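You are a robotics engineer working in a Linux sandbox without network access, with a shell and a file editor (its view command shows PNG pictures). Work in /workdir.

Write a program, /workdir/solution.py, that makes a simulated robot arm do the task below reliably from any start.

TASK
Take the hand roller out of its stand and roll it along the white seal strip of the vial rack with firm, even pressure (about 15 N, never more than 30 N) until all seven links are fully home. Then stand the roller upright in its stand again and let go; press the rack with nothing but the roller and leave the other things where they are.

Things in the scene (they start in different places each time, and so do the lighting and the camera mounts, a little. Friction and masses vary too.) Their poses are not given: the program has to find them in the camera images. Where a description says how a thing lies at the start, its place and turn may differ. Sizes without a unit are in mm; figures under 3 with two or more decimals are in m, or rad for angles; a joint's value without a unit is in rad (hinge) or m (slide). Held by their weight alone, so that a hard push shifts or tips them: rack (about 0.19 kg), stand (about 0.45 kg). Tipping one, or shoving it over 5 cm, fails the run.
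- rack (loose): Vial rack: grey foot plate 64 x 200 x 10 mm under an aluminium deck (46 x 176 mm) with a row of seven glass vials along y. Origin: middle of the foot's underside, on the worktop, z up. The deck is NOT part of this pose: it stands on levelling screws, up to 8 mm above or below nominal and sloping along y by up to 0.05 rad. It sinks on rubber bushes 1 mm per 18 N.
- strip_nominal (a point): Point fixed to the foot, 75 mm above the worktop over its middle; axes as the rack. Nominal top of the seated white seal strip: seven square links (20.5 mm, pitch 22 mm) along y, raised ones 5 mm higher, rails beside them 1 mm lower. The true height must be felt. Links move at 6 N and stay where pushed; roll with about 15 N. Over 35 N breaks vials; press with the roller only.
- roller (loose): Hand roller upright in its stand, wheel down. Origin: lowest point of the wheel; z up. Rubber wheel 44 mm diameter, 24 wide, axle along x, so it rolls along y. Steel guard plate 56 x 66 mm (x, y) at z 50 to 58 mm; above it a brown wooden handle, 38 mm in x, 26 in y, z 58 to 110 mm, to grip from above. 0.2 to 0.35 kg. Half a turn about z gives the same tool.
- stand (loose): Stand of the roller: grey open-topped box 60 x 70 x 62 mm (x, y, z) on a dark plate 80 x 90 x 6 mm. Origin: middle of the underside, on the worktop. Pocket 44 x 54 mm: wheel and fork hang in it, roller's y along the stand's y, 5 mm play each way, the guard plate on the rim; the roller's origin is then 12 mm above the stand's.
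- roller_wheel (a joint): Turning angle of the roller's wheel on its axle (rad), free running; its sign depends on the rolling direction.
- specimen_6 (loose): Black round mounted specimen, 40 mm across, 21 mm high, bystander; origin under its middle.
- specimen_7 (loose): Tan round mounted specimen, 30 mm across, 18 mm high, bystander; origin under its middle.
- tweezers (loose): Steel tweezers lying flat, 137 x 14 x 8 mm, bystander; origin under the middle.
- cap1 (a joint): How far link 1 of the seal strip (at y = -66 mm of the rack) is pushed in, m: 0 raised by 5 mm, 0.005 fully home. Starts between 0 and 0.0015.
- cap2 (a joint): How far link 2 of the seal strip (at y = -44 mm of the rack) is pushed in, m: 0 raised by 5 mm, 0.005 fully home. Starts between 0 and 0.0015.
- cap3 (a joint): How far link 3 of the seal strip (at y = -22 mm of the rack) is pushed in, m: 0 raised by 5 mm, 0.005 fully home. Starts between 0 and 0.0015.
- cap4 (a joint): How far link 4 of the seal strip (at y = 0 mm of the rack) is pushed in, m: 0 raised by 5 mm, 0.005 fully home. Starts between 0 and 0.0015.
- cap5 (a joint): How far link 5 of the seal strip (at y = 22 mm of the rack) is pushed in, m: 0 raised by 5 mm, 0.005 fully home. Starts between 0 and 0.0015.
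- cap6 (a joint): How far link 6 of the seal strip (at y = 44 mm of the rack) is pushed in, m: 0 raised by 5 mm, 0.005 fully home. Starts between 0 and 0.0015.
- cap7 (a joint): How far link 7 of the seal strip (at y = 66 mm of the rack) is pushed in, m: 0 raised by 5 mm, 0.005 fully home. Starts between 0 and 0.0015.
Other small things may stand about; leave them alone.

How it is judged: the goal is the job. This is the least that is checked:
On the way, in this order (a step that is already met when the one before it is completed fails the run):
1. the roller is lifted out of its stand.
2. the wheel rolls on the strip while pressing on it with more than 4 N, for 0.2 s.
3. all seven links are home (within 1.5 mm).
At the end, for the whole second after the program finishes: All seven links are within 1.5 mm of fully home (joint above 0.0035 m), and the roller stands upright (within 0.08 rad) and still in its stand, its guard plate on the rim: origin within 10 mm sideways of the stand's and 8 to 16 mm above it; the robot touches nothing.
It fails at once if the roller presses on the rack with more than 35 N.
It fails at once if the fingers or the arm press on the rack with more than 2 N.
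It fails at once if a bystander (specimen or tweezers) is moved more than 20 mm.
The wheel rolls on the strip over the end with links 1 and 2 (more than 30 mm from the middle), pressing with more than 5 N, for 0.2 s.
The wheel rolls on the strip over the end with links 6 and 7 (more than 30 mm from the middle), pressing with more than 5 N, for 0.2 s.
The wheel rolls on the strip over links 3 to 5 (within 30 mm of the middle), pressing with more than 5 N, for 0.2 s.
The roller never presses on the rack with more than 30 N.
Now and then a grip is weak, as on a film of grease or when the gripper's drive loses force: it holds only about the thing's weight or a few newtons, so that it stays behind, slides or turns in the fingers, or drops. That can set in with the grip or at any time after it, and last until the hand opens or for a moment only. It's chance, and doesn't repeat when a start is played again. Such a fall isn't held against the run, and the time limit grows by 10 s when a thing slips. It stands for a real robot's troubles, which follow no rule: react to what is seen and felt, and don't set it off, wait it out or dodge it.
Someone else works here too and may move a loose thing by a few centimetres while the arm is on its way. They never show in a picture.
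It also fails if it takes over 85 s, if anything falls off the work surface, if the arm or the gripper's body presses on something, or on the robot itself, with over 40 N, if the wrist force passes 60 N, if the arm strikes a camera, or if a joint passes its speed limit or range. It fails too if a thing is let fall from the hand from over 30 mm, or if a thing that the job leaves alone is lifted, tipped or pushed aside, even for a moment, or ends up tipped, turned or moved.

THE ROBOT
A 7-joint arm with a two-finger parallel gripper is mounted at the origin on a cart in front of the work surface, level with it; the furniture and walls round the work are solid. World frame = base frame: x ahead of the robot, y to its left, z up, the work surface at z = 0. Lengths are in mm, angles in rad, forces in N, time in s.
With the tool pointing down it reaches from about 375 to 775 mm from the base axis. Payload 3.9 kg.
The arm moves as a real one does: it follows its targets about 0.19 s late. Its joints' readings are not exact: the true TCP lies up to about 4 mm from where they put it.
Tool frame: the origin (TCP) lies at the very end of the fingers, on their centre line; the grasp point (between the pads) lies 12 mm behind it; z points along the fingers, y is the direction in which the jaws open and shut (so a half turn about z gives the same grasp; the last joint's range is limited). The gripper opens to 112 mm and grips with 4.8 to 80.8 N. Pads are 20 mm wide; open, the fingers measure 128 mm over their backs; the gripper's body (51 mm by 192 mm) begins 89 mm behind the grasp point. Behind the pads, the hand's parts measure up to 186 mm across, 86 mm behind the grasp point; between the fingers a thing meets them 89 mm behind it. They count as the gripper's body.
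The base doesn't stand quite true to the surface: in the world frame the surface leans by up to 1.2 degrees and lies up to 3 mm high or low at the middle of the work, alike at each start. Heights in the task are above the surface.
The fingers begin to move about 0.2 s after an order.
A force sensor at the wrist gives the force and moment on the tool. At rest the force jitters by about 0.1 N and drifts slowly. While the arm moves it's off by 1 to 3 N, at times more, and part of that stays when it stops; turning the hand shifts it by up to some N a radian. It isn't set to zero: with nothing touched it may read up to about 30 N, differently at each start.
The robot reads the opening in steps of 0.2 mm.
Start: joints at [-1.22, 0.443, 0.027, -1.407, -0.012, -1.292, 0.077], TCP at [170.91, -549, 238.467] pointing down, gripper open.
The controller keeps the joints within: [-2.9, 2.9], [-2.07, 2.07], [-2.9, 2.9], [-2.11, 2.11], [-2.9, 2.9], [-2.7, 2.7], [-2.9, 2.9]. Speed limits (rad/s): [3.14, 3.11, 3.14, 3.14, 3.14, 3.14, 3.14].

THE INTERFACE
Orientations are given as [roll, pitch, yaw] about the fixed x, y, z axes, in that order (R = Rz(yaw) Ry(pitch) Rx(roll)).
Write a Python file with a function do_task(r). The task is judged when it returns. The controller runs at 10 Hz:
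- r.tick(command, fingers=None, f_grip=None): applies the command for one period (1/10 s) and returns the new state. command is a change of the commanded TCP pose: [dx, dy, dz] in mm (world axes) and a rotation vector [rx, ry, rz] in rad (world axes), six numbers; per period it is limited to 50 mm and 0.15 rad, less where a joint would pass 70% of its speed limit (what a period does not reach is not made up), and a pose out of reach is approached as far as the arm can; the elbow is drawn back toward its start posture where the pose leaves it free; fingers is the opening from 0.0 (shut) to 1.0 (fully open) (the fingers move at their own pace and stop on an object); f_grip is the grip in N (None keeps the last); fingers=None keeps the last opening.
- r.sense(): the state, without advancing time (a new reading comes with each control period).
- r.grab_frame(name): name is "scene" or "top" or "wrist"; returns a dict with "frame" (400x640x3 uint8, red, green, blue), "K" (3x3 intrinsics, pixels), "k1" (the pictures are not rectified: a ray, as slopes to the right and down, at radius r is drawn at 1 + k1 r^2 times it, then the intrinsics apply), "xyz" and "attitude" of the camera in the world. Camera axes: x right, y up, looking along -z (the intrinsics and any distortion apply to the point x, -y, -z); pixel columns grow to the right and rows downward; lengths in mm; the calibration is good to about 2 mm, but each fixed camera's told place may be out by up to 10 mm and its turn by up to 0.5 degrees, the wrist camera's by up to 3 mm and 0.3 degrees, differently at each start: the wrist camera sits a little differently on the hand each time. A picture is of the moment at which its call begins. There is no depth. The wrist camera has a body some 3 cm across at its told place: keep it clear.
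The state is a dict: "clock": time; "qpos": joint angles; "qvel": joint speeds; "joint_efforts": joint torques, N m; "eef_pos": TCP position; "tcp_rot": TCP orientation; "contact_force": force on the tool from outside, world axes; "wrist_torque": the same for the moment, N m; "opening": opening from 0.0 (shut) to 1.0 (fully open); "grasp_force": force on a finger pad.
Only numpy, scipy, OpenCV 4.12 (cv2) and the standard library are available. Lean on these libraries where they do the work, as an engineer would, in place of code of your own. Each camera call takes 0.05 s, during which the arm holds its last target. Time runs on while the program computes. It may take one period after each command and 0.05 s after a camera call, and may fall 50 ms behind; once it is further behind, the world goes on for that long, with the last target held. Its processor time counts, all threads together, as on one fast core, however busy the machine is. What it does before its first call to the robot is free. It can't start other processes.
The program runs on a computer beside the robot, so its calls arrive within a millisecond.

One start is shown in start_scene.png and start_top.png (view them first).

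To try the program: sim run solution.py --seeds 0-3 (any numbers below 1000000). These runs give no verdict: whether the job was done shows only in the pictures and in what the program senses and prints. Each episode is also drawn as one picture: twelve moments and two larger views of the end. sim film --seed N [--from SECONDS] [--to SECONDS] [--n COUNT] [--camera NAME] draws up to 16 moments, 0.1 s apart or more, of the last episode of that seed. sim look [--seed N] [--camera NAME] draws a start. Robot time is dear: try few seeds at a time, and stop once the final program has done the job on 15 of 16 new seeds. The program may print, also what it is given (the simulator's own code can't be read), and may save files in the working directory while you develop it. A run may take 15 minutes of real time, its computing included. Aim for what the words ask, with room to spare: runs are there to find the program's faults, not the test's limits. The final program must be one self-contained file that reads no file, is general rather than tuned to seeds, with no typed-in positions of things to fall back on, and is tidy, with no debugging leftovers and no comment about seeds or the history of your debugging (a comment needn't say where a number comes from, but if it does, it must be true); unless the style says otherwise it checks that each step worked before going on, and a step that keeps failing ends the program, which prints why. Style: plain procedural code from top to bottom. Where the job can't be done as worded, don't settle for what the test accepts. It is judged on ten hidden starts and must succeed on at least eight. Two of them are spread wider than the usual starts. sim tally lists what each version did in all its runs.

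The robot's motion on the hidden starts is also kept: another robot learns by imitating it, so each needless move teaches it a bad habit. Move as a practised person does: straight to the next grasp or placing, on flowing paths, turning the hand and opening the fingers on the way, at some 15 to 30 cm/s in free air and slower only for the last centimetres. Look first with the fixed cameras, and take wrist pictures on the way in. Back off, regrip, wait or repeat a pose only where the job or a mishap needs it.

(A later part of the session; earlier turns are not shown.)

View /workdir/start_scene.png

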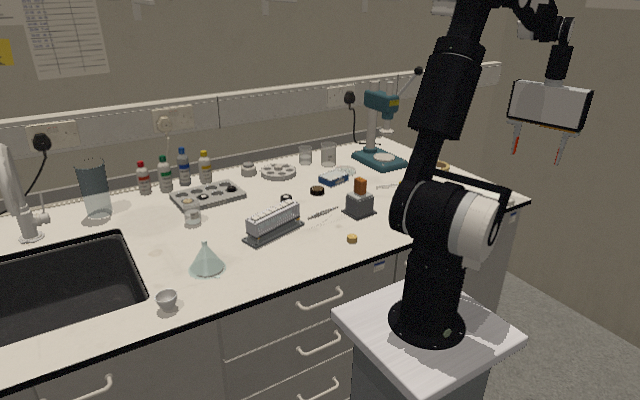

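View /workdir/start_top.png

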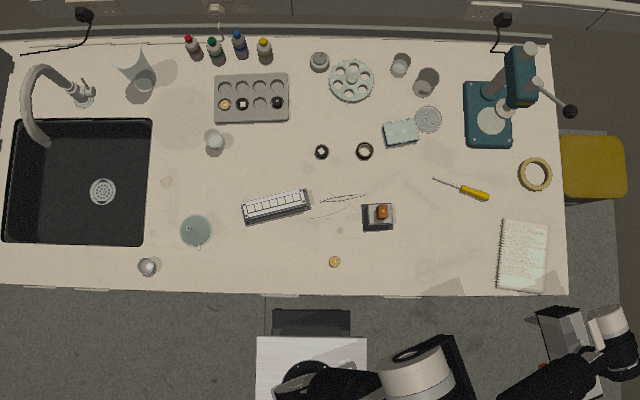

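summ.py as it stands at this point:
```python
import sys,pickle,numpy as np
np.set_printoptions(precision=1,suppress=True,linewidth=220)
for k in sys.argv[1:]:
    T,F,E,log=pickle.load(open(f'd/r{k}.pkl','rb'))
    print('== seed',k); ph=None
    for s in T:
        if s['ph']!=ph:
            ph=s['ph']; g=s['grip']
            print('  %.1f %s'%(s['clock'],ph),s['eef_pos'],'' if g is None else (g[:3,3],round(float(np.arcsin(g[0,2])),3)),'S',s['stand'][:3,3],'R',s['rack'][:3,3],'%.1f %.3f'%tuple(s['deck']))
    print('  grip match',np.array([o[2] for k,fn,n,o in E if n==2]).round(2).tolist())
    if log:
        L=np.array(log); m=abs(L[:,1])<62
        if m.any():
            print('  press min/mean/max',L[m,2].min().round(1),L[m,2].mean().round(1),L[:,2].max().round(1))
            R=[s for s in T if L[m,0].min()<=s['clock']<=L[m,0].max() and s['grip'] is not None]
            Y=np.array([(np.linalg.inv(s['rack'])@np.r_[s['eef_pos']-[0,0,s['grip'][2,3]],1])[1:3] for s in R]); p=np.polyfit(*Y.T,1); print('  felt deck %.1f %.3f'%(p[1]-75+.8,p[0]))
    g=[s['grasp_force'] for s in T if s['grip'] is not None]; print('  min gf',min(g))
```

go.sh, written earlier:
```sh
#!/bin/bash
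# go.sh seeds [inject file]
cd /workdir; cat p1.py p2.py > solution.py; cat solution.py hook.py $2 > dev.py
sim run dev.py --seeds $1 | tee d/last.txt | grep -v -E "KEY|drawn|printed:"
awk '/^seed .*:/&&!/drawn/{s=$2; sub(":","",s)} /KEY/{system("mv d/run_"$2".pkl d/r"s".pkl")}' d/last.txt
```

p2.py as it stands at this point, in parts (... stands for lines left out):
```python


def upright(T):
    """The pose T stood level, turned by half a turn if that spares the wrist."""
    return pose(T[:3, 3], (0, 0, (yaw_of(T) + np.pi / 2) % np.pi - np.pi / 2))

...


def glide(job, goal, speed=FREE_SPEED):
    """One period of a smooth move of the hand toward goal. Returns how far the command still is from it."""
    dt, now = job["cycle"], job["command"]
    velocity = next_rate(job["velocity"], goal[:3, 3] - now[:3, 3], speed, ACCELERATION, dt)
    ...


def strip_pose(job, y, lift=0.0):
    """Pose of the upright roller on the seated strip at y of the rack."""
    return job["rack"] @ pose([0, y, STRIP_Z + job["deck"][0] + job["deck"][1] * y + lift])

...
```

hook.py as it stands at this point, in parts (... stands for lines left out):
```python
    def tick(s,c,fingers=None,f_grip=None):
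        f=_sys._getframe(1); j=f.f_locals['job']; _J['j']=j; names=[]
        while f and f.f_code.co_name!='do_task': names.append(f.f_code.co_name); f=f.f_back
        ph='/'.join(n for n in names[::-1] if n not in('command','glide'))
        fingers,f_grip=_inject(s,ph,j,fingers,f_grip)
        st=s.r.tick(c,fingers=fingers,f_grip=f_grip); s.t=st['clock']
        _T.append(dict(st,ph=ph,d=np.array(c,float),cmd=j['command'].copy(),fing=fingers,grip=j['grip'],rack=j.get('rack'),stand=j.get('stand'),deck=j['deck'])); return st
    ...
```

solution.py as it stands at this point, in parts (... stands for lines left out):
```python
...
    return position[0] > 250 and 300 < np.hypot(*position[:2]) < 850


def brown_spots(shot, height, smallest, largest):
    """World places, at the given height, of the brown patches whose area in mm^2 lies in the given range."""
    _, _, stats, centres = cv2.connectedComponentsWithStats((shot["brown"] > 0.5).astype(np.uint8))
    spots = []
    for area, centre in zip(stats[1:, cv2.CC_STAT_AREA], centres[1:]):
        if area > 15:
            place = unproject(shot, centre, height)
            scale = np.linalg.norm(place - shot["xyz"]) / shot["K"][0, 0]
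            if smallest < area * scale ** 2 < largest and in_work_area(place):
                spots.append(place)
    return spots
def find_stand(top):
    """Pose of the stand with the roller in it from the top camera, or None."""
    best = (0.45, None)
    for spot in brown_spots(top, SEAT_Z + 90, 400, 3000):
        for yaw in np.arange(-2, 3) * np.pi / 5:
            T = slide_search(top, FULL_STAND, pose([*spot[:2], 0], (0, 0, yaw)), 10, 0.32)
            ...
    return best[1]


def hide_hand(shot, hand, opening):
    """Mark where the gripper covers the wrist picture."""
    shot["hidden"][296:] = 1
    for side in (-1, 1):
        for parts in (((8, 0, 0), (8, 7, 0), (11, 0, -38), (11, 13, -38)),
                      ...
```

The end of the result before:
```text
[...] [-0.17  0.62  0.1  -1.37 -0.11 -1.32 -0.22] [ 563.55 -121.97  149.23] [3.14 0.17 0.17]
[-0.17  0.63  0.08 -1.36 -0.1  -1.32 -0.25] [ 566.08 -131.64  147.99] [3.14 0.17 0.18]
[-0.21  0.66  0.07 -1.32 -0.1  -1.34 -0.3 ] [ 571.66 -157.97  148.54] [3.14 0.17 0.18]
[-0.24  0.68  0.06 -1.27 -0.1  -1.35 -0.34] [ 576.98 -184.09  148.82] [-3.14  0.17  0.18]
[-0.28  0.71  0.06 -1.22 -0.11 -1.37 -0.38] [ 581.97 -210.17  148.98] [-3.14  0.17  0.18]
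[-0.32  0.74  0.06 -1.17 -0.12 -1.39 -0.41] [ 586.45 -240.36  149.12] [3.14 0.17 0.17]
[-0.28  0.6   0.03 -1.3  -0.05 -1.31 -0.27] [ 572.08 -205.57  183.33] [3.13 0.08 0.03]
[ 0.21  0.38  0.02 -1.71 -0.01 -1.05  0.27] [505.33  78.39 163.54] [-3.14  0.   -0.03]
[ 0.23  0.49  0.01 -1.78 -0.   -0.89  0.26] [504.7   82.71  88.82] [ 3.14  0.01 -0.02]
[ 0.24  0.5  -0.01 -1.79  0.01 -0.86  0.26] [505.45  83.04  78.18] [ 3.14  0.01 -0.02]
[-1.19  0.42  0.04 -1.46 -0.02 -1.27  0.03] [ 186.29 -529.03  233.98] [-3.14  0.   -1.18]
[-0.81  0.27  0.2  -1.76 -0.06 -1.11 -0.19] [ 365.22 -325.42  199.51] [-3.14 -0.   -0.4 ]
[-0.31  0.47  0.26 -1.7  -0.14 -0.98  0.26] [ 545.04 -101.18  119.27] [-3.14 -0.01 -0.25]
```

```bash
cd /workdir; python3 - <<'E'
s=open('p1.py').read()
a=s.index('\n\ndef hide_hand'); s=s[:a]
s=s.replace('''def brown_spots(shot, height, smallest, largest):
    """World places, at the given height, of the brown patches whose area in mm^2 lies in the given range."""
    _, _, stats, centres = cv2.connectedComponentsWithStats((shot["brown"] > 0.5).astype(np.uint8))''','''def brown_spots(shot, height):
    """World places, at the given height, of the brown patches of about the handle's size."""
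    patches = (shot["brown"] > 0.5) & (shot["hidden"] == 0)
    _, _, stats, centres = cv2.connectedComponentsWithStats(patches.astype(np.uint8))''').replace("if smallest < area * scale ** 2 < largest and","if 400 < area * scale ** 2 < 4000 and").replace("SEAT_Z + 90, 400, 3000)","SEAT_Z + 90)")
s+='''

def roller_seen_from(shot, T):
    """The roller's parts in the order in which they hide each other from this camera."""
    parts = [(HANDLE, BROWN, 1.0), (GUARD, ANY, 0.6), (WHEEL, DARK, 1.0)]
    height = apply(np.linalg.inv(T), shot["xyz"])[2]
    return parts if height > 50 else parts[::-1]


def fit_fallen(shots, T, rounds):
    """Refine a fallen roller's pose on several views. Returns it and its mean match."""
    for reaches in rounds:
        matches = []
        for shot in shots:
            T = T @ pose([0, 0, 60])
            shape = [(corners - [0, 0, 60], *rest) for corners, *rest in roller_seen_from(shot, T @ pose([0, 0, -60]))]
            T, _, match, _ = fit(shot, shape, T, [4, 4, 4, 0.1, 0.1, 0.05], reaches=reaches)
            T = T @ pose([0, 0, -60])
            matches.append(match)
    return T, np.mean(matches)


def find_fallen(shots, near):
    """Pose of the roller lying on its side with its handle near the given place, or None."""
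    guesses = []
    for tip in ((0, 1.3, 0), (0, 1.75, 0), (1.25, 0, 0), (1.93, 0, 0)):
        attitude = pose([0, 0, 0], tip)
        handle = apply(attitude, [0, 0, 84])
        height = handle[2] - apply(attitude, GUARD)[:, 2].min() + near[2]
        spots = [s for s in brown_spots(shots[0], height) if np.linalg.norm((s - near)[:2]) < 60]
        for spot in spots:
            for yaw in np.arange(16) * np.pi / 8:
                guesses.append(fit_fallen(shots[:1], pose(spot, (0, 0, yaw)) @ pose(-handle) @ attitude, [(12, 7, 4)]))
    guesses.sort(key=lambda guess: -guess[1])
    refined = [fit_fallen(shots, T, [(8, 4), (4, 2.5), (2.5, 2), (2, 2)]) for T, _ in guesses[:6]]
    T, match = max(refined, key=lambda guess: guess[1], default=(None, 0.0))
    return T if match > 0.45 else None


def hide_hand(shot, opening):
    """Mark where the fingers cover the wrist picture."""
    for side in (-1, 1):
        for part in (((8, 0, 0), (8, 7, 0), (11, 0, -38), (11, 13, -38)),
                     ((11, 0, -38), (11, 19, -38), (13, 0, -85), (13, 22, -85)),
                     ((14, 0, -85), (14, 48, -85), (14, 0, -100), (14, 48, -100))):
            corners = [(i * x, side * (opening / 2 + y), z) for x, y, z in part for i in (-1, 1)]
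            paint(shot["hidden"], project(shot, apply(shot["hand"], corners)), 5)
'''
open('p1.py','w').write(s)
E
cat > p2.py <<'E'


# ---------------------------------------------------------------- motion
# The dict "job" holds the robot, its last state and commanded pose, and all that is known of the things.
# job["grip"] is the roller's pose in the hand, or None while the hand is empty.
# A step that goes wrong raises RuntimeError with the reason.

PERIOD = 0.1
TIME_LIMIT = 82.0
FULL_OPENING = 112.0
FREE_SPEED = 280.0
ACCELERATION = 600.0
BASE_CLEARANCE = 385.0  # paths keep this far from the base axis
CARRY_Z = 112.0         # height of the wheel that clears the rack and the stand
OPEN = 58.0             # finger opening round the handle
GRIP_FORCE = 65.0
PRESS_FORCE = 15.0
ROLL_SPEED = 27.0
HAND_ON_ROLLER = pose([0, 0, GUARD_Z + 5], (np.pi, 0, 0))


def hand_pose(job):
    state = job["state"]
    return pose(state["eef_pos"], Rotation.from_euler("xyz", state["tcp_rot"]).as_rotvec())


def opening(job):
    return job["state"]["opening"] * FULL_OPENING


def upright(T):
    """The pose T stood level, turned by half a turn if that spares the wrist."""
    return pose(T[:3, 3], (0, 0, (yaw_of(T) + np.pi / 2) % np.pi - np.pi / 2))


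def raised(T, height):
    return pose([0, 0, height]) @ T


def distance(A, B):
    return np.linalg.norm(A[:3, 3] - B[:3, 3]) + 60 * np.linalg.norm(turn_between(A, B))


def capped(vector, length):
    return vector * min(1.0, length / (np.linalg.norm(vector) + 1e-9))


def moved(T, shift, turn):
    return pose(T[:3, 3] + shift, turn) @ pose(-T[:3, 3]) @ T


def command(job, shift=(0, 0, 0), turn=(0, 0, 0)):
    """Move the commanded pose for one period, and feel whether the roller is still firmly held."""
    if job["state"]["clock"] > TIME_LIMIT:
        raise TimeoutError("out of time")
    job["state"] = job["robot"].tick([*shift, *turn], fingers=job["fingers"] / FULL_OPENING, f_grip=GRIP_FORCE)
    job["command"] = moved(job["command"], shift, turn)
    job["velocity"], job["spin"] = np.array(shift) / job["cycle"], np.array(turn) / job["cycle"]
    job["cycle"] = PERIOD
    job["forces"].append(np.array(job["state"]["contact_force"]))
    job["rates"].append([np.linalg.norm(job["velocity"]), np.linalg.norm(job["spin"])])

    # The controller drops what it cannot reach, so the commanded pose leads the hand by no more than its lag.
    speed, spin = np.max(job["rates"][-6:], axis=0)
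    hand = hand_pose(job)
    job["command"] = moved(hand, capped(job["command"][:3, 3] - hand[:3, 3], 7 + 0.35 * speed),
                           capped(turn_between(hand, job["command"]), 0.04 + 0.35 * spin))

    if job["grip"] is not None:
        job["weak"] = job["state"]["grasp_force"] < 0.5 * GRIP_FORCE
        if opening(job) < 20:
            job["grip"] = None
            raise RuntimeError("the roller slipped out of the fingers")


def next_rate(rate, gap, top_rate, acceleration, dt):
    """The rate that closes the gap smoothly."""
    half_step = acceleration * dt / 2
    braking = np.sqrt(2 * acceleration * np.linalg.norm(gap) + half_step ** 2) - half_step
    return rate + capped(capped(gap / dt, min(top_rate, braking)) - rate, 1.5 * acceleration * dt)


def round_the_base(here, goal):
    """The way from here to goal, swung outward if the straight line passes too near the base."""
    way = goal - here
    p, d = here[:2], way[:2]
    share = -(p @ d) / (d @ d + 1e-9)
    if 0 < share < 1 and np.linalg.norm(p + share * d) < BASE_CLEARANCE < np.linalg.norm(goal[:2]):
        swing = np.arcsin(min(1.0, BASE_CLEARANCE / np.linalg.norm(p))) * np.sign(p[0] * d[1] - p[1] * d[0])
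        heading = np.arctan2(-p[1], -p[0]) - swing
        way[:2] = np.linalg.norm(d) * np.array([np.cos(heading), np.sin(heading)])
    return way


def glide(job, goal, speed=FREE_SPEED):
    """One period of a smooth move of the hand toward goal. Returns how far the command still is from it."""
    dt, now = job["cycle"], job["command"]
    velocity = next_rate(job["velocity"], round_the_base(now[:3, 3], goal[:3, 3]), speed, ACCELERATION, dt)
    spin = next_rate(job["spin"], turn_between(now, goal), 0.8, 2.0, dt)
    command(job, velocity * dt, spin * dt)
    return distance(job["command"], goal)


def resting_force(job):
    return np.median(job["forces"][-4:], axis=0)


def stop_pushing(job, relief):
    """Take back the lead that the command has over the hand, and rise by relief."""
    command(job, hand_pose(job)[:3, 3] - job["command"][:3, 3] + [0, 0, relief])
    job["velocity"] = np.zeros(3)


def check_free(job):
    """Back away if the hand or the roller has just run into something."""
    if len(job["forces"]) > 7:
        jolt = job["forces"][-1] - np.median(job["forces"][-7:-2], axis=0)
        if max(jolt[2], np.linalg.norm(jolt[:2])) > 9:
            stop_pushing(job, 6)
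            raise RuntimeError("bumped into something")


def go_to(job, goal, speed=FREE_SPEED, within=0.5, feel=True):
    for _ in range(100):
        if glide(job, goal, speed) < within:
            return
        if feel:
            check_free(job)
    raise RuntimeError("a pose could not be reached")


def over_the_top(now, target, leave_z):
    """Next aim for the roller on a path that rises past leave_z, crosses at CARRY_Z and comes down on target."""
    gap = target[:2, 3] - now[:2, 3]
    turn = turn_between(now, target)
    astray = max(ramp(np.linalg.norm(gap), 2, 25), ramp(np.linalg.norm(turn), 0.04, 0.25))
    aim = raised(target, max(CARRY_Z - target[2, 3], 0) * astray)
    if astray == 1:
        clear = ramp(now[2, 3], leave_z, min(leave_z + 30, aim[2, 3]))
        aim = moved(now, [*capped(gap, 90 * clear), aim[2, 3] - now[2, 3]], clear * turn)
    return aim


# ---------------------------------------------------------------- watching

def snap(job, camera="wrist"):
    """Take a picture. One from the wrist also updates the roller's pose in the hand."""
    shot = prepare(job["robot"].grab_frame(camera))
    job["cycle"] = PERIOD + 0.05
    if camera == "wrist":
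        shot["hand"] = hand_pose(job)
        shot["hidden"][296:] = 1        # the gripper's body
        if job["grip"] is not None:
            watch_grip(job, shot)
        hide_hand(shot, opening(job))
    return shot


def watch_grip(job, shot):
    """Follow the roller in the fingers, and mark where it covers the picture."""
    for slide in (0, 18, 36):
        T, match = fit_roller(shot, shot["hand"] @ job["grip"] @ pose([0, 0, -slide]), [4, 3, 5, 0.01, 0.05, 0.01])
        if match > 0.6:
            grip = np.linalg.inv(shot["hand"]) @ T
            if distance(grip, job["grip"]) > 1.2:
                job["grip"] = grip
            break
    for corners in (HANDLE, GUARD, WHEEL):
        paint(shot["hidden"], project(shot, apply(shot["hand"] @ job["grip"], corners)), 3)


def slipping(job):
    """Whether the grip feels weak, or the roller has slid or turned since the fingers closed on it."""
    change = np.linalg.inv(job["firm_grip"]) @ job["grip"]
    return job["weak"] or abs(change[2, 3]) > 2.8 or np.linalg.norm(turn_between(np.eye(4), change)) > 0.08


def watch_stand(job, shot, shape, reach):
    T, _, match, in_view = locate(shot, shape, job["stand"], [5, 5, 2.5, 0, 0, 0.1], reach=reach)
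    seen = match > 0.38 and in_view > 0.45
    if seen:
        job["stand"] = T
    return seen


def watch_rack(job, shot, reach):
    T, deck, match, in_view = locate(shot, RACK, job["rack"], [5, 5, 2.5, 0.004, 0.015, 0.1, 3, 0.02], job["deck"], reach)
    seen = match > 0.42 and in_view > 0.55
    if seen:
        job["rack"], job["deck"] = T, deck
    return seen


def seated_roller(job, shot, tilt=0.0):
    """Pose of the roller in the stand as this picture shows it, or None."""
    T, match = fit_roller(shot, job["stand"] @ pose([0, 0, SEAT_Z]), [4, 4, 2, tilt, tilt, 0.03])
    return T if match > 0.4 else None


def on_strip(job, y):
    """Pose of the upright roller on the seated strip at y of the rack."""
    point = apply(job["rack"], [0, y, STRIP_Z + job["deck"][0] + job["deck"][1] * y])
    return pose(point, (0, 0, yaw_of(job["rack"])))


def roller_pose(job):
    return hand_pose(job) @ job["grip"]


def on_rack(job, hand):
    """Where the wheel is in the rack's frame with the hand at the given pose."""
    return (np.linalg.inv(job["rack"]) @ hand @ job["grip"])[:3, 3]


def hand_for(job, roller):
    return roller @ np.linalg.inv(job["grip"])


def survey(job):
    """Find the stand and the rack with the top camera."""
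    for _ in range(3):
        top = snap(job, "top")
        stand, rack = find_stand(top), find_rack(top)
        if stand is not None and rack is not None:
            job["stand"], job["rack"] = upright(stand), upright(rack)
            return
    raise RuntimeError("the top camera does not show the " + ("roller in its stand" if stand is None else "rack"))


# ---------------------------------------------------------------- gripping

def close_on(job, roller, width=26.0):
    """Close the fingers on the handle and measure how the roller sits in them."""
    job["fingers"] = 0.0
    for _ in range(12):
        before = opening(job)
        command(job)
        if job["state"]["grasp_force"] > 0.8 * GRIP_FORCE or (before < width + 2 and before - opening(job) < 0.5):
            break
    if abs(opening(job) - width) > 4:
        raise RuntimeError("the fingers did not close on the handle")
    job["grip"], job["weak"] = np.linalg.inv(hand_pose(job)) @ roller, False
    snap(job)
    job["firm_grip"] = job["grip"]


def let_go(job, width=OPEN):
    """Open the fingers and wait until they are off the handle."""
    job["fingers"], job["grip"] = width, None
    enough = min(opening(job) + 6, width - 1)
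    for _ in range(10):
        command(job)
        if opening(job) > enough:
            return
    raise RuntimeError("the fingers do not open")


def regrip(job):
    """Take a fresh grip on the roller where it rests; the loosened fingers keep it from toppling."""
    print("the grip is slipping: gripping again")
    roller = upright(roller_pose(job))
    stop_pushing(job, 0)
    let_go(job, 33.0)
    go_to(job, roller @ HAND_ON_ROLLER, 50, feel=False)
    close_on(job, roller)


def lift_off(job):
    """Start lifting gently and see that the roller comes along; if not, set it back and grip again."""
    for _ in range(3):
        start, rest = hand_pose(job)[2, 3], roller_pose(job)[2, 3]
        goal = raised(job["command"], 40)
        for tick in range(12):
            glide(job, goal, 55)
            risen = hand_pose(job)[2, 3] - start > 5
            if risen:
                snap(job)
            if risen or slipping(job):
                break
        if not slipping(job):
            return
        for _ in range(20):
            snap(job)
            drop = (job["command"] @ job["grip"])[2, 3] - rest
            command(job, [0, 0, -np.clip(0.6 * (drop - 1), 0, 8)])
            if drop < 2 and roller_pose(job)[2, 3] - rest < 2:
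                break
        regrip(job)
    raise RuntimeError("the roller keeps slipping when lifted")


# ---------------------------------------------------------------- the steps of the job

def take_roller(job):
    """Come down on the handle, correcting with wrist pictures on the way, and grip it."""
    job["fingers"] = OPEN
    roller, seen, misses = job["stand"] @ pose([0, 0, SEAT_Z]), False, 0
    for tick in range(100):
        goal = roller @ HAND_ON_ROLLER
        away = np.linalg.norm((goal - hand_pose(job))[:3, 3])
        astray = np.linalg.norm((goal - job["command"])[:2, 3])
        shot = snap(job) if tick % 2 == 0 and (35 < away < 300 or (away < 300 and not seen)) else None
        aim = raised(goal, 85 * ramp(astray, 3, 45) if seen else 85)
        left = glide(job, aim, FREE_SPEED if away > 70 else 130)
        check_free(job)
        if shot:
            found = seated_roller(job, shot) if watch_stand(job, shot, FULL_STAND, 45 if seen else 70) else None
            if found is not None:
                roller, seen, misses = found, True, 0
            elif away < 120:
                misses += 1
                seen = seen and misses < 2
            if misses > 4:
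                raise RuntimeError("the roller is not seen in its stand")
        elif left < 0.5 and away < 18:
            close_on(job, roller)
            job["seat_z"] = roller_pose(job)[2, 3]
            return
    raise RuntimeError("the handle could not be reached")


def carry(job, target, watch, leave_z, name):
    """Carry the roller to target(), which watch(shot, reach) keeps up to date from wrist pictures."""
    seen, misses = False, 0
    for tick in range(100):
        shot = snap(job) if tick % 2 else None
        now, goal = job["command"] @ job["grip"], target()
        if not seen:
            goal[2, 3] = max(goal[2, 3], CARRY_Z)
        glide(job, hand_for(job, over_the_top(now, goal, leave_z)))
        check_free(job)
        astray = np.linalg.norm((goal - now)[:2, 3])
        if shot and astray < 220:
            if watch(shot, 45 if seen else 70):
                seen, misses = True, 0
            elif astray < 30:
                misses += 1
                seen = seen and misses < 3
            if misses > 5:
                raise RuntimeError(f"the {name} is not seen")
        if seen and distance(job["command"] @ job["grip"], target()) < 3:
            return
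    raise RuntimeError(f"the {name} could not be reached")


def touch_down(job, y):
    """Lower the wheel until it is felt on the strip. Returns the force reading that means no pressure."""
    zero = None
    for tick in range(45):
        goal = hand_for(job, on_strip(job, y))
        command(job, [*capped((goal - job["command"])[:2, 3], 0.5), -1.1])
        if tick == 1:
            zero = resting_force(job)[2]
        if zero is not None and job["forces"][-1][2] - zero > 3:
            return zero
        if tick % 4 == 2:
            snap(job)
        if (roller_pose(job) - on_strip(job, y))[2, 3] < -14:
            break
    raise RuntimeError("the strip was not felt under the wheel")


def roll(job, zero, way):
    """Roll along the rack's y (way = +1 or -1) at even pressure, past the last link that is not yet home.

    A link gives way at 6 N, so it is home once it has borne twice that under the wheel.
    """
    end = way * (np.max(way * LINK_Y[~job["home"]]) + 3)
    slope = way * (job["deck"][1] + job["rack"][2, 1])
    speed, shot = 0.0, None
    for tick in range(220):
        press = job["forces"][-1][2] - zero
        x, y, _ = on_rack(job, hand_pose(job))
        if press > 26:
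            stop_pushing(job, 0.6)
            continue
        if abs(x) > 8:
            raise RuntimeError("the wheel is off the strip")
        if on_rack(job, hand_pose(job))[2] < STRIP_Z - 25:
            raise RuntimeError("the strip was lost under the wheel")
        if press > 12:
            job["home"] |= np.abs(LINK_Y - y) < 5
        if way * (end - y) < 4 and (job["home"].all() or press > 12):
            return
        if slipping(job) and press > 2:
            job["regrips"] += 1
            if job["regrips"] > 5:
                raise RuntimeError("the roller keeps slipping on the strip")
            regrip(job)
            speed = 0.0
            continue
        shot = snap(job) if tick % 5 == 4 else None
        speed = min(speed + 9, ROLL_SPEED * ramp(press, 9, 12.5))
        step = np.clip(way * (end - on_rack(job, job["command"])[1]) + 2, 0, speed * job["cycle"])
        error = np.clip(press - PRESS_FORCE, -13, 13)
        slope = np.clip(slope + 0.0004 * error * step, -0.08, 0.08)
        heading = yaw_of(job["rack"])
        command(job, [-np.sin(heading) * way * step, np.cos(heading) * way * step, 0.04 * error + slope * step])
        if shot:
            T, _, match, _ = locate(shot, RACK, job["rack"], [5, 5, 0, 0, 0, 0.05], job["deck"], reach=10)
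            if match > 0.42 and distance(T, job["rack"]) > 2.5:
                job["rack"] = T
    raise RuntimeError("the wheel does not get along the strip")


def press_strip(job):
    """Carry the roller to the nearer end of the strip and roll all links home."""
    lift_off(job)
    way = -1 if on_rack(job, hand_pose(job))[1] > 0 else 1
    first = way * np.min(way * LINK_Y[~job["home"]])
    carry(job, lambda: raised(on_strip(job, first), 12), lambda shot, reach: watch_rack(job, shot, reach),
          RIM_Z + 6, "rack")
    zero = touch_down(job, first)
    for _ in range(3):
        roll(job, zero, way)
        if job["home"].all():
            return
        way = -way
    raise RuntimeError("some links were not pressed home")


def seat_roller(job, doubt=0.0):
    """Lower the roller into the stand until the rim takes it, and let go. doubt: how far seat_z may be off."""
    zero = resting_force(job)
    place = (job["command"] @ job["grip"])[:2, 3]
    for tick in range(60):
        if tick % 3 == 1 and roller_pose(job)[2, 3] > job["seat_z"] + 12:
            snap(job)
        roller = job["command"] @ job["grip"]
        above = roller[2, 3] - job["seat_z"]
        down = np.clip(3.5 * (above - 1 - doubt), 7, 40 if job["weak"] else 85) * job["cycle"]
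        command(job, [*capped(place - roller[:2, 3], 1.0), -down])
        above = roller_pose(job)[2, 3] - job["seat_z"]
        if above > 8 + doubt:
            check_free(job)
            zero = np.median(job["forces"][-7:], axis=0) if tick > 3 else zero
        elif job["forces"][-1][2] - zero[2] > 3:
            let_go(job)
            return
        elif above < -10 - doubt:
            break
    raise RuntimeError("the stand was not felt under the guard plate")


def put_back(job):
    """Carry the roller to its stand, seat it and draw the hand away."""
    lift_off(job)
    carry(job, lambda: job["stand"] @ pose([0, 0, RIM_Z + 8]),
          lambda shot, reach: watch_stand(job, shot, EMPTY_STAND, reach), CARRY_Z - 22, "stand")
    seat_roller(job)
    go_to(job, raised(job["command"], 85), feel=False)


def is_seated(job, shot):
    """Whether this wrist picture shows the roller upright in its stand."""
    roller = seated_roller(job, shot, tilt=0.04) if watch_stand(job, shot, FULL_STAND, 45) else None
    if roller is None:
        return False
    inside = np.linalg.inv(job["stand"]) @ roller
    return np.hypot(*inside[:2, 3]) < 11 and abs(inside[2, 3] - SEAT_Z) < 9 and inside[2, 2] > np.cos(0.13)


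# ---------------------------------------------------------------- a dropped roller

SHOULDER_Z, UPPER_ARM, FOREARM, WRIST_TO_TCP = 277.0, 466.0, 387.0, 351.0


def joint_margin(hand):
    """Roughly how far (rad) elbow and wrist stay from their limits with the hand at this pose."""
    wrist = apply(hand, [0, 0, -WRIST_TO_TCP]) - [0, 0, SHOULDER_Z]
    span = np.linalg.norm(wrist)
    bend = np.arccos(np.clip((span ** 2 - UPPER_ARM ** 2 - FOREARM ** 2) / (2 * UPPER_ARM * FOREARM), -1, 1))
    lean = np.arccos(wrist[2] / span) - np.arctan2(FOREARM * np.sin(bend), UPPER_ARM + FOREARM * np.cos(bend))
    forearm = Rotation.from_euler("ZY", [np.arctan2(wrist[1], wrist[0]), lean + bend]).as_matrix()
    roll_, pitch, twist = Rotation.from_matrix(forearm.T @ hand[:3, :3] * [-1, -1, 1]).as_euler("ZYZ")
    return min(2.08 - bend, bend - 0.35, 2.2 - abs(roll_), pitch - 0.25, 2.45 - pitch, 2.7 - abs(twist))


def clearance(job, hand):
    """Least distance (mm) from fingers, gripper body, camera and wrist to the rack, the stand and the worktop."""
    balls = np.array([(x, y, z, 3) for x in (-8, 8) for y in (-36, 36) for z in (-3, -30, -60)]
                     + [(0, y, z, 28) for y in range(-80, 81, 20) for z in (-120, -160)]
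                     + [(74, -13, -191, 25), (0, 0, -230, 55), (0, 0, -290, 55), (0, 0, -350, 65)], float)
    centres = apply(hand, balls[:, :3])
    gaps = [centres[:, 2] - job["stand"][2, 3] + 8]
    for thing, half in ((job["rack"], (32, 100, 92)), (job["stand"], (40, 45, RIM_Z))):
        gaps.append(np.linalg.norm(np.maximum(np.abs(apply(np.linalg.inv(thing), centres)) - half, 0), axis=1))
    return (np.min(gaps, axis=0) - balls[:, 3]).min()


def hand_down(position):
    """The hand pointing down at this position with the wrist untwisted."""
    return pose(position, (0, 0, np.arctan2(position[1], position[0]))) @ pose([0, 0, 0], (np.pi, 0, 0))


def plan_pickup(job, roller):
    """A slanted grasp with which the fallen roller can both be picked up and stood in its stand.

    Returns the hand's pose, the handle's width between the fingers and the roller's half turn in the stand.
    """
    best = (0.0, None)
    for quarter, width in ((0, 26.0), (1, 38.0), (2, 26.0), (3, 38.0)):
        for slant in np.radians([s * a for s in (-1, 1) for a in range(20, 81, 5)]):
            grasp = (pose([0, 0, 86], (0, 0, quarter * np.pi / 2)) @ pose([0, 0, 0], (0, slant, 0))
                     @ pose([0, 0, -7], (np.pi, 0, 0)))
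            hand = roller @ grasp
            if hand[2, 2] > -0.3 or abs(hand[2, 1]) > 0.65:
                continue
            path = [hand, hand @ pose([0, 0, -60])]
            pick = min(min(joint_margin(T), clearance(job, T) / 50) for T in path)
            pick = min(pick, joint_margin(raised(hand, 120)))
            for flip in (0.0, np.pi):
                place = job["stand"] @ pose([0, 0, SEAT_Z], (0, 0, flip)) @ grasp
                margins = [pick] + [joint_margin(T) for T in (place, raised(place, 100), place @ pose([0, 0, -70]))]
                merit = np.minimum(margins, 0.4).min() * (1 + 0.1 * (grasp[2, 2] * hand[2, 2]))
                if merit > best[0]:
                    best = (merit, (hand, width, flip))
    if best[1] is None:
        raise RuntimeError("the fallen roller lies where it cannot be picked up and stood upright")
    return best[1]


def look_from(job, place, height, side=0.0):
    """Take a wrist picture of a place from above it."""
    out = place[:2] / np.linalg.norm(place[:2])
    reach = np.clip(np.linalg.norm(place[:2]) - 35, 400, 700)
    go_to(job, hand_down([*(reach * out + side * np.array([-out[1], out[0]])), height]))
    return snap(job)


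def pick_up_fallen(job, handle):
    """Pick up the roller that lies with its handle at this place, and stand it in its stand."""
    stand_side = np.sign(handle[0] * job["stand"][1, 3] - handle[1] * job["stand"][0, 3])
    shots = [look_from(job, handle, 170, side * stand_side) for side in (-60, 60)]
    for shot in shots:
        watch_stand(job, shot, EMPTY_STAND, 45)
        watch_rack(job, shot, 45)
    roller = find_fallen(shots, np.r_[handle[:2], job["stand"][2, 3] - 2])
    if roller is None:
        raise RuntimeError("the fallen roller's pose is not clear")
    hand, width, flip = plan_pickup(job, roller)

    job["fingers"] = width + 22
    before = hand @ pose([0, 0, -60])
    go_to(job, pose([*before[:2, 3], 190], Rotation.from_matrix(hand[:3, :3]).as_rotvec()), within=15)
    go_to(job, before, 150)
    command(job)
    fitted, match = fit_fallen([snap(job)], roller, [(10, 5), (3, 2)])
    if match > 0.45 and distance(fitted, roller) < 20:
        shift = pose(apply(fitted, [0, 0, 86]) - apply(roller, [0, 0, 86]))
        roller, hand = shift @ roller, shift @ hand
    go_to(job, hand @ pose([0, 0, -12]), 90)
    go_to(job, hand, 25)
    close_on(job, roller, width)

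    go_to(job, raised(job["command"], 150), 150, within=30, feel=False)
    above = hand_for(job, job["stand"] @ pose([0, 0, CARRY_Z + 10], (0, 0, flip)))
    go_to(job, hand_down([*(job["command"][:2, 3] + above[:2, 3]) / 2, 220]), within=40)
    go_to(job, above)
    for height in (RIM_Z + 25, RIM_Z + 8):
        command(job)
        watch_stand(job, snap(job), EMPTY_STAND, 30)
        go_to(job, hand_for(job, job["stand"] @ pose([0, 0, height], (0, 0, flip))), 100)
    seat_roller(job, doubt=5.0)
    go_to(job, job["command"] @ pose([0, 0, -70]), 150, within=10, feel=False)


def restore_roller(job):
    """With the hand empty, find the roller and see to it that it stands in its stand."""
    job["fingers"] = OPEN
    command(job)
    go_to(job, raised(job["command"], max(165 - job["command"][2, 3], 0)), 200, within=10, feel=False)
    for height in (max(job["command"][2, 3], 165), 330):
        shot = look_from(job, job["command"][:3, 3] * 1.0, height) if height == 330 else snap(job)
        if is_seated(job, shot):
            return
    spots = brown_spots(shot, 30) or brown_spots(snap(job, "top"), 30) or brown_spots(snap(job, "scene"), 30)
    if not spots:
        raise RuntimeError("the roller is nowhere to be seen")
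    pick_up_fallen(job, min(spots, key=lambda spot: np.linalg.norm((spot - job["command"][:3, 3])[:2])))
    if not is_seated(job, look_from(job, job["stand"][:3, 3], 165)):
        raise RuntimeError("the roller does not stand in its stand")


# ---------------------------------------------------------------- the job

def do_task(r):
    job = {"robot": r, "state": r.sense(), "cycle": PERIOD, "velocity": np.zeros(3), "spin": np.zeros(3),
           "forces": [], "rates": [], "fingers": OPEN, "grip": None, "regrips": 0,
           "deck": np.zeros(2), "home": np.zeros(len(LINK_Y), bool)}
    job["command"] = hand_pose(job)
    try:
        survey(job)
        for attempt in range(6):
            try:
                if attempt and job["grip"] is None:
                    restore_roller(job)
                elif attempt:
                    back_off(job)
                if not job["home"].all():
                    if job["grip"] is None:
                        take_roller(job)
                    press_strip(job)
                if job["grip"] is not None:
                    put_back(job)
                    if not is_seated(job, snap(job)):
                        raise RuntimeError("the roller does not stand in its stand")
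                print("done: all links pressed home, roller back in its stand")
                return
            except RuntimeError as trouble:
                print(f"at {job['state']['clock']:.1f} s: {trouble}")
        print("giving up: the last step keeps failing")
    except (RuntimeError, TimeoutError) as trouble:
        print("giving up:", trouble)
E
python3 - <<'E'
s=open('/workdir/p2.py').read()
s=s.replace('''def is_seated''','''def back_off(job):
    """Take the held roller up clear of the rack and the stand, to try a step again."""
    if roller_pose(job)[2, 3] < CARRY_Z - 10:
        lift_off(job)
        go_to(job, raised(job["command"], CARRY_Z - (job["command"] @ job["grip"])[2, 3]), 150, feel=False)


def is_seated''')
open('/workdir/p2.py','w').write(s)
h=open('/workdir/hook.py').read()
h=h.replace("fingers,f_grip=_inject","""f=_sys._getframe(2)
        if f.f_code.co_name=='roll': j.setdefault('log',[]).append((s.t,f.f_locals['y'],f.f_locals['press']))
        fingers,f_grip=_inject""").replace("not in('command','glide')","not in('command','glide','go_to')")
open('/workdir/hook.py','w').write(h)
E
./go.sh 8-13; python3 summ.py 8 9 10 11 12 13 | cut -c1-200
```

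```text
seed 8: ran (19.77 s, 0.22 s of it while the program computed)
  peaks (forces smoothed over 0.04 s; joint_speed as a share of its limit): {'wrist_N': 23.37, 'joint_speed': 0.21}; upsets: ['rack was moved 16 mm at 5.4 s']
    done: all links pressed home, roller back in its stand
seed 9: ran (26.84 s, 0.14 s of it while the program computed)
  peaks (forces smoothed over 0.04 s; joint_speed as a share of its limit): {'wrist_N': 29.82, 'joint_speed': 0.17}; upsets: ['rack was moved 22 mm at 5.5 s']
    done: all links pressed home, roller back in its stand
seed 10: ran (21.79 s, 0.24 s of it while the program computed)
  peaks (forces smoothed over 0.04 s; joint_speed as a share of its limit): {'wrist_N': 20.07, 'joint_speed': 0.26}
    done: all links pressed home, roller back in its stand
seed 11: ran (20.64 s, 0.14 s of it while the program computed)
  peaks (forces smoothed over 0.04 s; joint_speed as a share of its limit): {'wrist_N': 27.65, 'joint_speed': 0.24}
    done: all links pressed home, roller back in its stand
seed 12: ran (19.78 s, 0.13 s of it while the program computed)
  peaks (forces smoothed over 0.04 s; joint_speed as a share of its limit): {'wrist_N': 21.7, 'joint_speed': 0.26}
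    done: all links pressed home, roller back in its stand
seed 13: stopped at 64.83 s: the force at the wrist passed 60 N (64.83 s, 0.12 s of it while the program computed)
  peaks (forces smoothed over 0.04 s; joint_speed as a share of its limit): {'wrist_N': 60.67, 'joint_speed': 0.21}; upsets: ['rack was moved 32 mm at 1.7 s']
    at 30.6 s: the wheel does not get along the strip
    at 55.7 s: the wheel does not get along the strip
6 run
== seed 8
  0.4 take_roller [ 170.8 -548.5  237.8]  S [ 438.6 -109.9    0. ] R [609.1  93.3   0. ] 0.0 0.000
  3.0 take_roller/close_on [ 436.6 -103.7   76. ]  S [ 439.6 -102.8   -0.7] R [609.1  93.3   0. ] 0.0 0.000
  3.7 press_strip/lift_off [ 434.3 -103.7   73.2] (array([ 2. , -0.2, 61.3]), -0.015) S [ 439.6 -102.8   -0.7] R [609.1  93.3   0. ] 0.0 0.000
  4.1 press_strip/carry [ 435.  -103.2   93.8] (array([ 2. , -0.2, 61.3]), -0.015) S [ 439.6 -102.8   -0.7] R [609.1  93.3   0. ] 0.0 0.000
  5.6 press_strip/touch_down [598.7  38.2 161.8] (array([ 1.6, -0.3, 60.5]), -0.007) S [ 439.6 -102.8   -0.7] R [610.9 103.9   0.3] -1.5 -0.000
  7.0 press_strip/roll [599.6  37.9 137. ] (array([ 1.6, -0.3, 60.5]), -0.007) S [ 439.6 -102.8   -0.7] R [610.9 103.9   0.3] -1.5 -0.000
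  13.8 put_back/lift_off [618.6 182.7 130.4] (array([ 1.6, -0.3, 60.5]), -0.007) S [ 439.6 -102.8   -0.7] R [617.7 115.    0.3] -1.5 -0.000
  14.2 put_back/carry [617.1 185.7 145.3] (array([ 1.6, -0.3, 60.5]), -0.007) S [ 439.6 -102.8   -0.7] R [617.7 115.    0.3] -1.5 -0.000
  16.1 put_back/seat_roller [ 438.3 -105.4  146.1] (array([ 1.6, -0.3, 60.5]), -0.007) S [ 438.7 -103.7    1. ] R [617.7 115.    0.3] -1.5 -0.000
  17.6 put_back/seat_roller/let_go [ 437.6 -104.6   73.3]  S [ 438.7 -103.7    1. ] R [617.7 115.    0.3] -1.5 -0.000
  17.9 put_back [ 438.8 -103.9   73.2]  S [ 438.7 -103.7    1. ] R [617.7 115.    0.3] -1.5 -0.000
  grip match [0.48, 0.6, 0.59, 0.66, 0.85, 0.97, 1.0, 1.0, 1.0, 1.0, 1.0, 1.0, 1.0, 1.0, 1.0, 1.0, 1.0, 1.0, 1.0, 1.0, 1.0, 1.0, 1.0, 1.0, 1.0, 1.0, 1.0, 1.0, 1.0, 1.0, 1.0, 1.0, 1.0, 1.0, 1.0, 1.0, 1
  press min/mean/max 12.8 14.3 19.5
  felt deck -3.4 -0.011
  min gf 70.25168995955028
== seed 9
  0.3 take_roller [ 170.9 -548.6  237.8]  S [ 512.8 -262.     0. ] R [550.6 129.9   0. ] 0.0 0.000
  2.7 take_roller/close_on [ 499.8 -264.9   79.6]  S [ 505.1 -264.5    4.5] R [550.6 129.9   0. ] 0.0 0.000
  3.4 press_strip/lift_off [ 499.  -263.8   77.8] (array([ 1.4,  2.2, 63.7]), -0.011) S [ 505.1 -264.5    4.5] R [550.6 129.9   0. ] 0.0 0.000
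  3.8 press_strip/carry [ 499.4 -264.    99.4] (array([ 1.4,  2.2, 63.7]), -0.011) S [ 505.1 -264.5    4.5] R [550.6 129.9   0. ] 0.0 0.000
  6.3 press_strip/touch_down [553.2  61.9 164. ] (array([ 1.4,  2.2, 63.7]), -0.011) S [ 505.1 -264.5    4.5] R [518.6 117.    0.7] 3.7 -0.042
  7.4 press_strip/roll [552.2  62.6 148.7] (array([ 1.4,  2.2, 63.7]), -0.011) S [ 505.1 -264.5    4.5] R [518.6 117.    0.7] 3.7 -0.042
  9.9 press_strip/roll/stop_pushing [544.   78.1 142.4] (array([ 1.4,  2.2, 63.7]), -0.011) S [ 505.1 -264.5    4.5] R [518.6 117.    0.7] 3.7 -0.042
  10.3 press_strip/roll [544.8  76.6 143.4] (array([ 1.4,  2.2, 63.7]), -0.011) S [ 505.1 -264.5    4.5] R [518.6 117.    0.7] 3.7 -0.042
  21.0 put_back/lift_off [553.6  60.8 144.9] (array([ 1.4,  2.2, 63.7]), -0.011) S [ 505.1 -264.5    4.5] R [520.  117.1   0.8] 3.7 -0.042
  21.4 put_back/carry [554.9  60.6 159.5] (array([ 1.4,  2.2, 63.7]), -0.011) S [ 505.1 -264.5    4.5] R [520.  117.1   0.8] 3.7 -0.042
  23.0 put_back/seat_roller [ 504.9 -264.   152. ] (array([ 1.4,  2.2, 63.7]), -0.011) S [ 504.7 -265.     5. ] R [520.  117.1   0.8] 3.7 -0.042
  24.7 put_back/seat_roller/let_go [ 504.1 -263.4   77.5]  S [ 504.7 -265.     5. ] R [520.  117.1   0.8] 3.7 -0.042
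  25.0 put_back [ 504.5 -263.    75.9]  S [ 504.7 -265.     5. ] R [520.  117.1   0.8] 3.7 -0.042
  grip match [0.43, 0.4, 0.47, 0.61, 0.59, 0.96, 0.99, 0.97, 0.99, 0.97, 0.96, 0.95, 0.97, 0.97, 0.97, 0.96, 0.99, 0.95, 0.96, 0.97, 0.97, 0.97, 0.97, 0.99, 0.99, 0.96, 0.99, 0.97, 0.99, 0.99, 0.96, 0
  press min/mean/max 2.8 14.1 24.1
  felt deck 2.9 -0.048
  min gf 64.59754943847656
== seed 10
  0.4 take_roller [ 170.9 -548.5  237.8]  S [492.9 216.3   0. ] R [ 349.4 -269.7    0. ] 0.0 0.000
  4.2 take_roller/close_on [488.  216.8  75. ]  S [491.2 217.1  -0.8] R [ 349.4 -269.7    0. ] 0.0 0.000
  4.9 press_strip/lift_off [486.5 217.2  73. ] (array([ 0.8, -1.7, 61.9]), -0.003) S [491.2 217.1  -0.8] R [ 349.4 -269.7    0. ] 0.0 0.000
  5.2 press_strip/carry [486.7 217.4  87.8] (array([ 0.8, -1.7, 61.9]), -0.003) S [491.2 217.1  -0.8] R [ 349.4 -269.7    0. ] 0.0 0.000
  7.5 press_strip/touch_down [ 374.5 -208.   166.5] (array([ 0.8, -1.7, 61.9]), -0.003) S [491.2 217.1  -0.8] R [ 353.3 -271.7   -1.3] 3.7 -0.010
  8.7 press_strip/roll [ 372.1 -210.7  141.7] (array([ 0.8, -1.7, 61.9]), -0.003) S [491.2 217.1  -0.8] R [ 353.3 -271.7   -1.3] 3.7 -0.010
  15.0 put_back/lift_off [ 326.3 -336.   138.7] (array([ 0.8, -1.7, 61.9]), -0.003) S [491.2 217.1  -0.8] R [ 353.3 -271.7   -1.3] 3.7 -0.010
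  15.5 put_back/carry [ 326.  -338.4  156.8] (array([ 0.8, -1.7, 61.9]), -0.003) S [491.2 217.1  -0.8] R [ 353.3 -271.7   -1.3] 3.7 -0.010
  18.0 put_back/seat_roller [490.5 217.6 147. ] (array([ 0.8, -1.7, 61.9]), -0.003) S [491.  217.3   0.3] R [ 353.3 -271.7   -1.3] 3.7 -0.010
  19.6 put_back/seat_roller/let_go [488.8 215.   72.7]  S [491.  217.3   0.3] R [ 353.3 -271.7   -1.3] 3.7 -0.010
  19.9 put_back [489.3 213.4  72.5]  S [491.  217.3   0.3] R [ 353.3 -271.7   -1.3] 3.7 -0.010
  grip match [0.7, 0.68, 0.68, 0.92, 0.77, 0.99, 1.0, 1.0, 1.0, 1.0, 1.0, 1.0, 1.0, 1.0, 1.0, 1.0, 0.99, 1.0, 1.0, 1.0, 1.0, 1.0, 0.99, 1.0, 1.0, 1.0, 1.0, 1.0, 1.0, 1.0, 1.0, 1.0, 1.0, 1.0, 1.0, 1.0,
  press min/mean/max 11.2 14.8 22.7
  felt deck 3.5 -0.011
  min gf 64.96299505233765
== seed 11
  0.3 take_roller [ 170.8 -548.6  237.8]  S [ 559.7 -236.3    0. ] R [558.  193.3   0. ] 0.0 0.000
  3.2 take_roller/close_on [ 567.  -233.8   76.6]  S [ 569.3 -232.9   -0.8] R [558.  193.3   0. ] 0.0 0.000
  3.8 press_strip/lift_off [ 567.4 -233.    76.7] (array([-1.2,  1.3, 64.3]), -0.005) S [ 569.3 -232.9   -0.8] R [558.  193.3   0. ] 0.0 0.000
  4.3 press_strip/carry [ 565.2 -232.7   92.7] (array([-1.2,  1.3, 64.3]), -0.005) S [ 569.3 -232.9   -0.8] R [558.  193.3   0. ] 0.0 0.000
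  6.3 press_strip/touch_down [544.3 136.4 170.2] (array([-1.2,  1.3, 64.3]), -0.005) S [ 569.3 -232.9   -0.8] R [566.3 198.2  -1.2] 2.4 -0.022
  7.7 press_strip/roll [543.  138.1 142.6] (array([-1.2,  1.3, 64.3]), -0.005) S [ 569.3 -232.9   -0.8] R [566.3 198.2  -1.2] 2.4 -0.022
  13.8 put_back/lift_off [591.7 259.5 135. ] (array([-1.2,  1.3, 64.3]), -0.005) S [ 569.3 -232.9   -0.8] R [566.8 195.5  -1.2] 2.4 -0.022
  14.2 put_back/carry [590.5 262.8 149.6] (array([-1.2,  1.3, 64.3]), -0.005) S [ 569.3 -232.9   -0.8] R [566.8 195.5  -1.2] 2.4 -0.022
  16.7 put_back/seat_roller [ 570.6 -236.2  147.3] (array([-3.5,  1.6, 68.9]), 0.04) S [ 569.6 -234.1    4.4] R [566.8 195.5  -1.2] 2.4 -0.022
  18.5 put_back/seat_roller/let_go [ 571.1 -235.4   81.3]  S [ 569.6 -234.1    4.4] R [566.8 195.5  -1.2] 2.4 -0.022
  18.8 put_back [ 570.4 -235.2   79.5]  S [ 569.6 -234.1    4.4] R [566.8 195.5  -1.2] 2.4 -0.022
  grip match [0.28, 0.34, 0.32, 0.69, 0.98, 0.81, 0.99, 1.0, 1.0, 1.0, 1.0, 1.0, 1.0, 1.0, 1.0, 1.0, 1.0, 1.0, 1.0, 1.0, 1.0, 1.0, 1.0, 1.0, 1.0, 1.0, 1.0, 1.0, 0.99, 1.0, 1.0, 1.0, 1.0, 1.0, 1.0, 1.0
  press min/mean/max 12.4 14.5 20.7
  felt deck -0.5 -0.025
  min gf 64.99926567077637
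== seed 12
  0.3 take_roller [ 170.8 -548.5  237.9]  S [399.3 216.6   0. ] R [ 450.4 -302.3    0. ] 0.0 0.000
  3.9 take_roller/close_on [395.9 210.1  77.1]  S [397.8 211.9   0.8] R [ 450.4 -302.3    0. ] 0.0 0.000
  4.6 press_strip/lift_off [394.7 210.   73.6] (array([ 0.7,  0.1, 62.8]), 0.0) S [397.8 211.9   0.8] R [ 450.4 -302.3    0. ] 0.0 0.000
  4.9 press_strip/carry [394.6 210.   88.8] (array([ 0.7,  0.1, 62.8]), 0.0) S [397.8 211.9   0.8] R [ 450.4 -302.3    0. ] 0.0 0.000
  7.3 press_strip/touch_down [ 460.2 -244.5  161.4] (array([ 0.7,  0.1, 62.8]), 0.0) S [397.8 211.9   0.8] R [ 455.8 -311.3    3.2] 0.2 -0.030
  7.6 press_strip/roll [ 460.3 -245.1  151.1] (array([ 0.7,  0.1, 62.8]), 0.0) S [397.8 211.9   0.8] R [ 455.8 -311.3    3.2] 0.2 -0.030
  12.9 put_back/lift_off [ 444.  -371.3  146. ] (array([ 0.7,  0.1, 62.8]), 0.0) S [397.8 211.9   0.8] R [ 455.  -304.6    3.1] 0.2 -0.030
  13.4 put_back/carry [ 443.6 -373.5  161.3] (array([ 0.7,  0.1, 62.8]), 0.0) S [397.8 211.9   0.8] R [ 455.  -304.6    3.1] 0.2 -0.030
  16.0 put_back/seat_roller [397.4 214.7 144.8] (array([ 0.7,  0.1, 62.8]), 0.0) S [397.3 212.2   1.4] R [ 455.  -304.6    3.1] 0.2 -0.030
  17.6 put_back/seat_roller/let_go [395.6 211.5  73.3]  S [397.3 212.2   1.4] R [ 455.  -304.6    3.1] 0.2 -0.030
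  17.9 put_back [395.  211.2  71.6]  S [397.3 212.2   1.4] R [ 455.  -304.6    3.1] 0.2 -0.030
  grip match [0.43, 0.44, 0.42, 0.71, 0.77, 0.96, 0.99, 0.99, 0.99, 0.99, 0.99, 0.99, 0.99, 0.99, 0.99, 0.99, 0.99, 0.99, 0.99, 0.99, 0.99, 0.99, 0.99, 0.99, 0.99, 0.99, 0.99, 0.99, 0.99, 0.99, 0.99, 
  press min/mean/max 12.1 14.2 17.2
  felt deck 6.7 0.011
  min gf 64.98767137527466
== seed 13
  0.3 take_roller [ 170.8 -548.6  237.8]  S [667.4 221.5   0. ] R [ 532.9 -164.6    0. ] 0.0 0.000
  4.3 take_roller/close_on [654.2 215.3  79.8]  S [655.4 216.2   3.3] R [ 532.9 -164.6    0. ] 0.0 0.000
  5.0 press_strip/lift_off [652.2 215.3  76.2] (array([ 1.3,  2.1, 61.5]), -0.007) S [655.4 216.2   3.3] R [ 532.9 -164.6    0. ] 0.0 0.000
  5.4 press_strip/carry [652.9 215.6  97.6] (array([ 1.3,  2.1, 61.5]), -0.007) S [655.4 216.2   3.3] R [ 532.9 -164.6    0. ] 0.0 0.000
  7.4 press_strip/touch_down [ 557.  -137.   169.2] (array([ 1.5,  2.3, 62.3]), -0.014) S [655.4 216.2   3.3] R [ 532.1 -201.6    5.4] 4.2 -0.064
  8.4 press_strip/roll [ 555.5 -137.7  147.5] (array([ 1.5,  2.3, 62.3]), -0.014) S [655.4 216.2   3.3] R [ 532.1 -201.6    5.4] 4.2 -0.064
  10.8 press_strip/roll/stop_pushing [ 548.1 -156.9  142.7] (array([ 1.5,  2.3, 62.3]), -0.014) S [655.4 216.2   3.3] R [ 532.1 -201.6    5.4] 4.2 -0.064
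  12.1 press_strip/roll [ 548.7 -154.7  142.7] (array([ 1.5,  2.3, 62.3]), -0.014) S [655.4 216.2   3.3] R [ 532.1 -201.6    5.4] 4.2 -0.064
  12.5 press_strip/roll/stop_pushing [ 547.2 -158.5  142.8] (array([ 1.5,  2.3, 62.3]), -0.014) S [655.4 216.2   3.3] R [ 532.1 -201.6    5.4] 4.2 -0.064
  14.3 press_strip/roll [ 547.5 -157.3  142.9] (array([ 1.5,  2.3, 62.3]), -0.014) S [655.4 216.2   3.3] R [ 532.1 -201.6    5.4] 4.2 -0.064
  14.4 press_strip/roll/stop_pushing [ 547.5 -157.5  142.9] (array([ 1.5,  2.3, 62.3]), -0.014) S [655.4 216.2   3.3] R [ 532.1 -201.6    5.4] 4.2 -0.064
  14.5 press_strip/roll [ 547.5 -157.5  142.8] (array([ 1.5,  2.3, 62.3]), -0.014) S [655.4 216.2   3.3] R [ 532.1 -201.6    5.4] 4.2 -0.064
  14.9 press_strip/roll/stop_pushing [ 546.3 -161.   142.9] (array([ 1.5,  2.3, 62.3]), -0.014) S [655.4 216.2   3.3] R [ 532.1 -201.6    5.4] 4.2 -0.064
  30.7 back_off/lift_off [ 546.2 -161.2  142.9] (array([ 1.5,  2.3, 62.3]), -0.014) S [655.4 216.2   3.3] R [ 532.1 -201.6    5.4] 4.2 -0.064
  31.2 back_off [ 544.8 -161.   159.2] (array([ 1.5,  2.3, 62.3]), -0.014) S [655.4 216.2   3.3] R [ 532.1 -201.6    5.4] 4.2 -0.064
  31.3 press_strip/lift_off [ 545.2 -161.1  166.7] (array([ 1.5,  2.3, 62.3]), -0.014) S [655.4 216.2   3.3] R [ 532.1 -201.6    5.4] 4.2 -0.064
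  31.4 press_strip/carry [ 546.1 -161.1  176.6] (array([ 1.5,  2.3, 62.3]), -0.014) S [655.4 216.2   3.3] R [ 532.1 -201.6    5.4] 4.2 -0.064
  32.0 press_strip/touch_down [ 538.7 -176.5  164.3] (array([ 1.5,  2.3, 62.3]), -0.014) S [655.4 216.2   3.3] R [ 532.3 -199.9    7.3] 5.3 -0.053
  33.7 press_strip/roll [ 539.4 -175.4  146.2] (array([ 1.5,  2.3, 62.3]), -0.014) S [655.4 216.2   3.3] R [ 532.3 -199.9    7.3] 5.3 -0.053
  35.3 press_strip/roll/stop_pushing [ 529.7 -201.3  145.2] (array([ 1.5,  2.3, 62.3]), -0.014) S [655.4 216.2   3.3] R [ 532.3 -199.9    7.3] 5.3 -0.053
  55.8 back_off/lift_off [ 529.4 -201.5  145.2] (array([ 1.5,  2.3, 62.3]), -0.014) S [655.4 216.2   3.3] R [ 532.3 -199.9    7.3] 5.3 -0.053
  56.3 back_off [ 528.9 -199.9  162.1] (array([ 1.5,  2.3, 62.3]), -0.014) S [655.4 216.2   3.3] R [ 532.3 -199.9    7.3] 5.3 -0.053
  56.4 press_strip/lift_off [ 529.1 -200.6  168.5] (array([ 1.5,  2.3, 62.3]), -0.014) S [655.4 216.2   3.3] R [ 532.3 -199.9    7.3] 5.3 -0.053
  56.5 press_strip/carry [ 529.4 -201.9  177. ] (array([ 1.5,  2.3, 62.3]), -0.014) S [655.4 216.2   3.3] R [ 532.3 -199.9    7.3] 5.3 -0.053
  57.0 press_strip/touch_down [ 507.2 -254.2  176.1] (array([ 1.5,  2.3, 62.3]), -0.014) S [655.4 216.2   3.3] R [ 532.1 -200.1    8.9] 4.7 -0.048
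  58.7 press_strip/roll [ 503.7 -257.2  152.3] (array([ 1.5,  2.3, 62.3]), -0.014) S [655.4 216.2   3.3] R [ 532.1 -200.1    8.9] 4.7 -0.048
  61.7 put_back/lift_off [ 522.  -216.7  146.9] (array([ 1.5,  2.3, 62.3]), -0.014) S [655.4 216.2   3.3] R [ 532.1 -200.1    8.9] 4.7 -0.048
  62.2 put_back/carry [ 521.7 -212.9  163.3] (array([ 1.5,  2.3, 62.3]), -0.014) S [655.4 216.2   3.3] R [ 532.1 -200.1    8.9] 4.7 -0.048
  64.3 put_back/seat_roller [655.6 222.1 148.9] (array([ 1.5,  2.3, 62.3]), -0.014) S [655.1 216.2   6.4] R [ 532.1 -200.1    8.9] 4.7 -0.048
  grip match [0.68, 0.64, 0.51, 0.88, 0.78, 0.91, 0.99, 0.97, 0.99, 0.99, 0.99, 0.99, 0.99, 0.99, 0.99, 0.99, 0.99, 0.99, 0.99, 0.99, 0.99, 0.99, 0.99, 0.99, 0.99, 0.99, 0.99, 0.99, 0.99, 0.99, 0.99, 
  press min/mean/max 4.5 18.9 26.0
  felt deck 3.5 -0.045
  min gf 64.91540551185608
```

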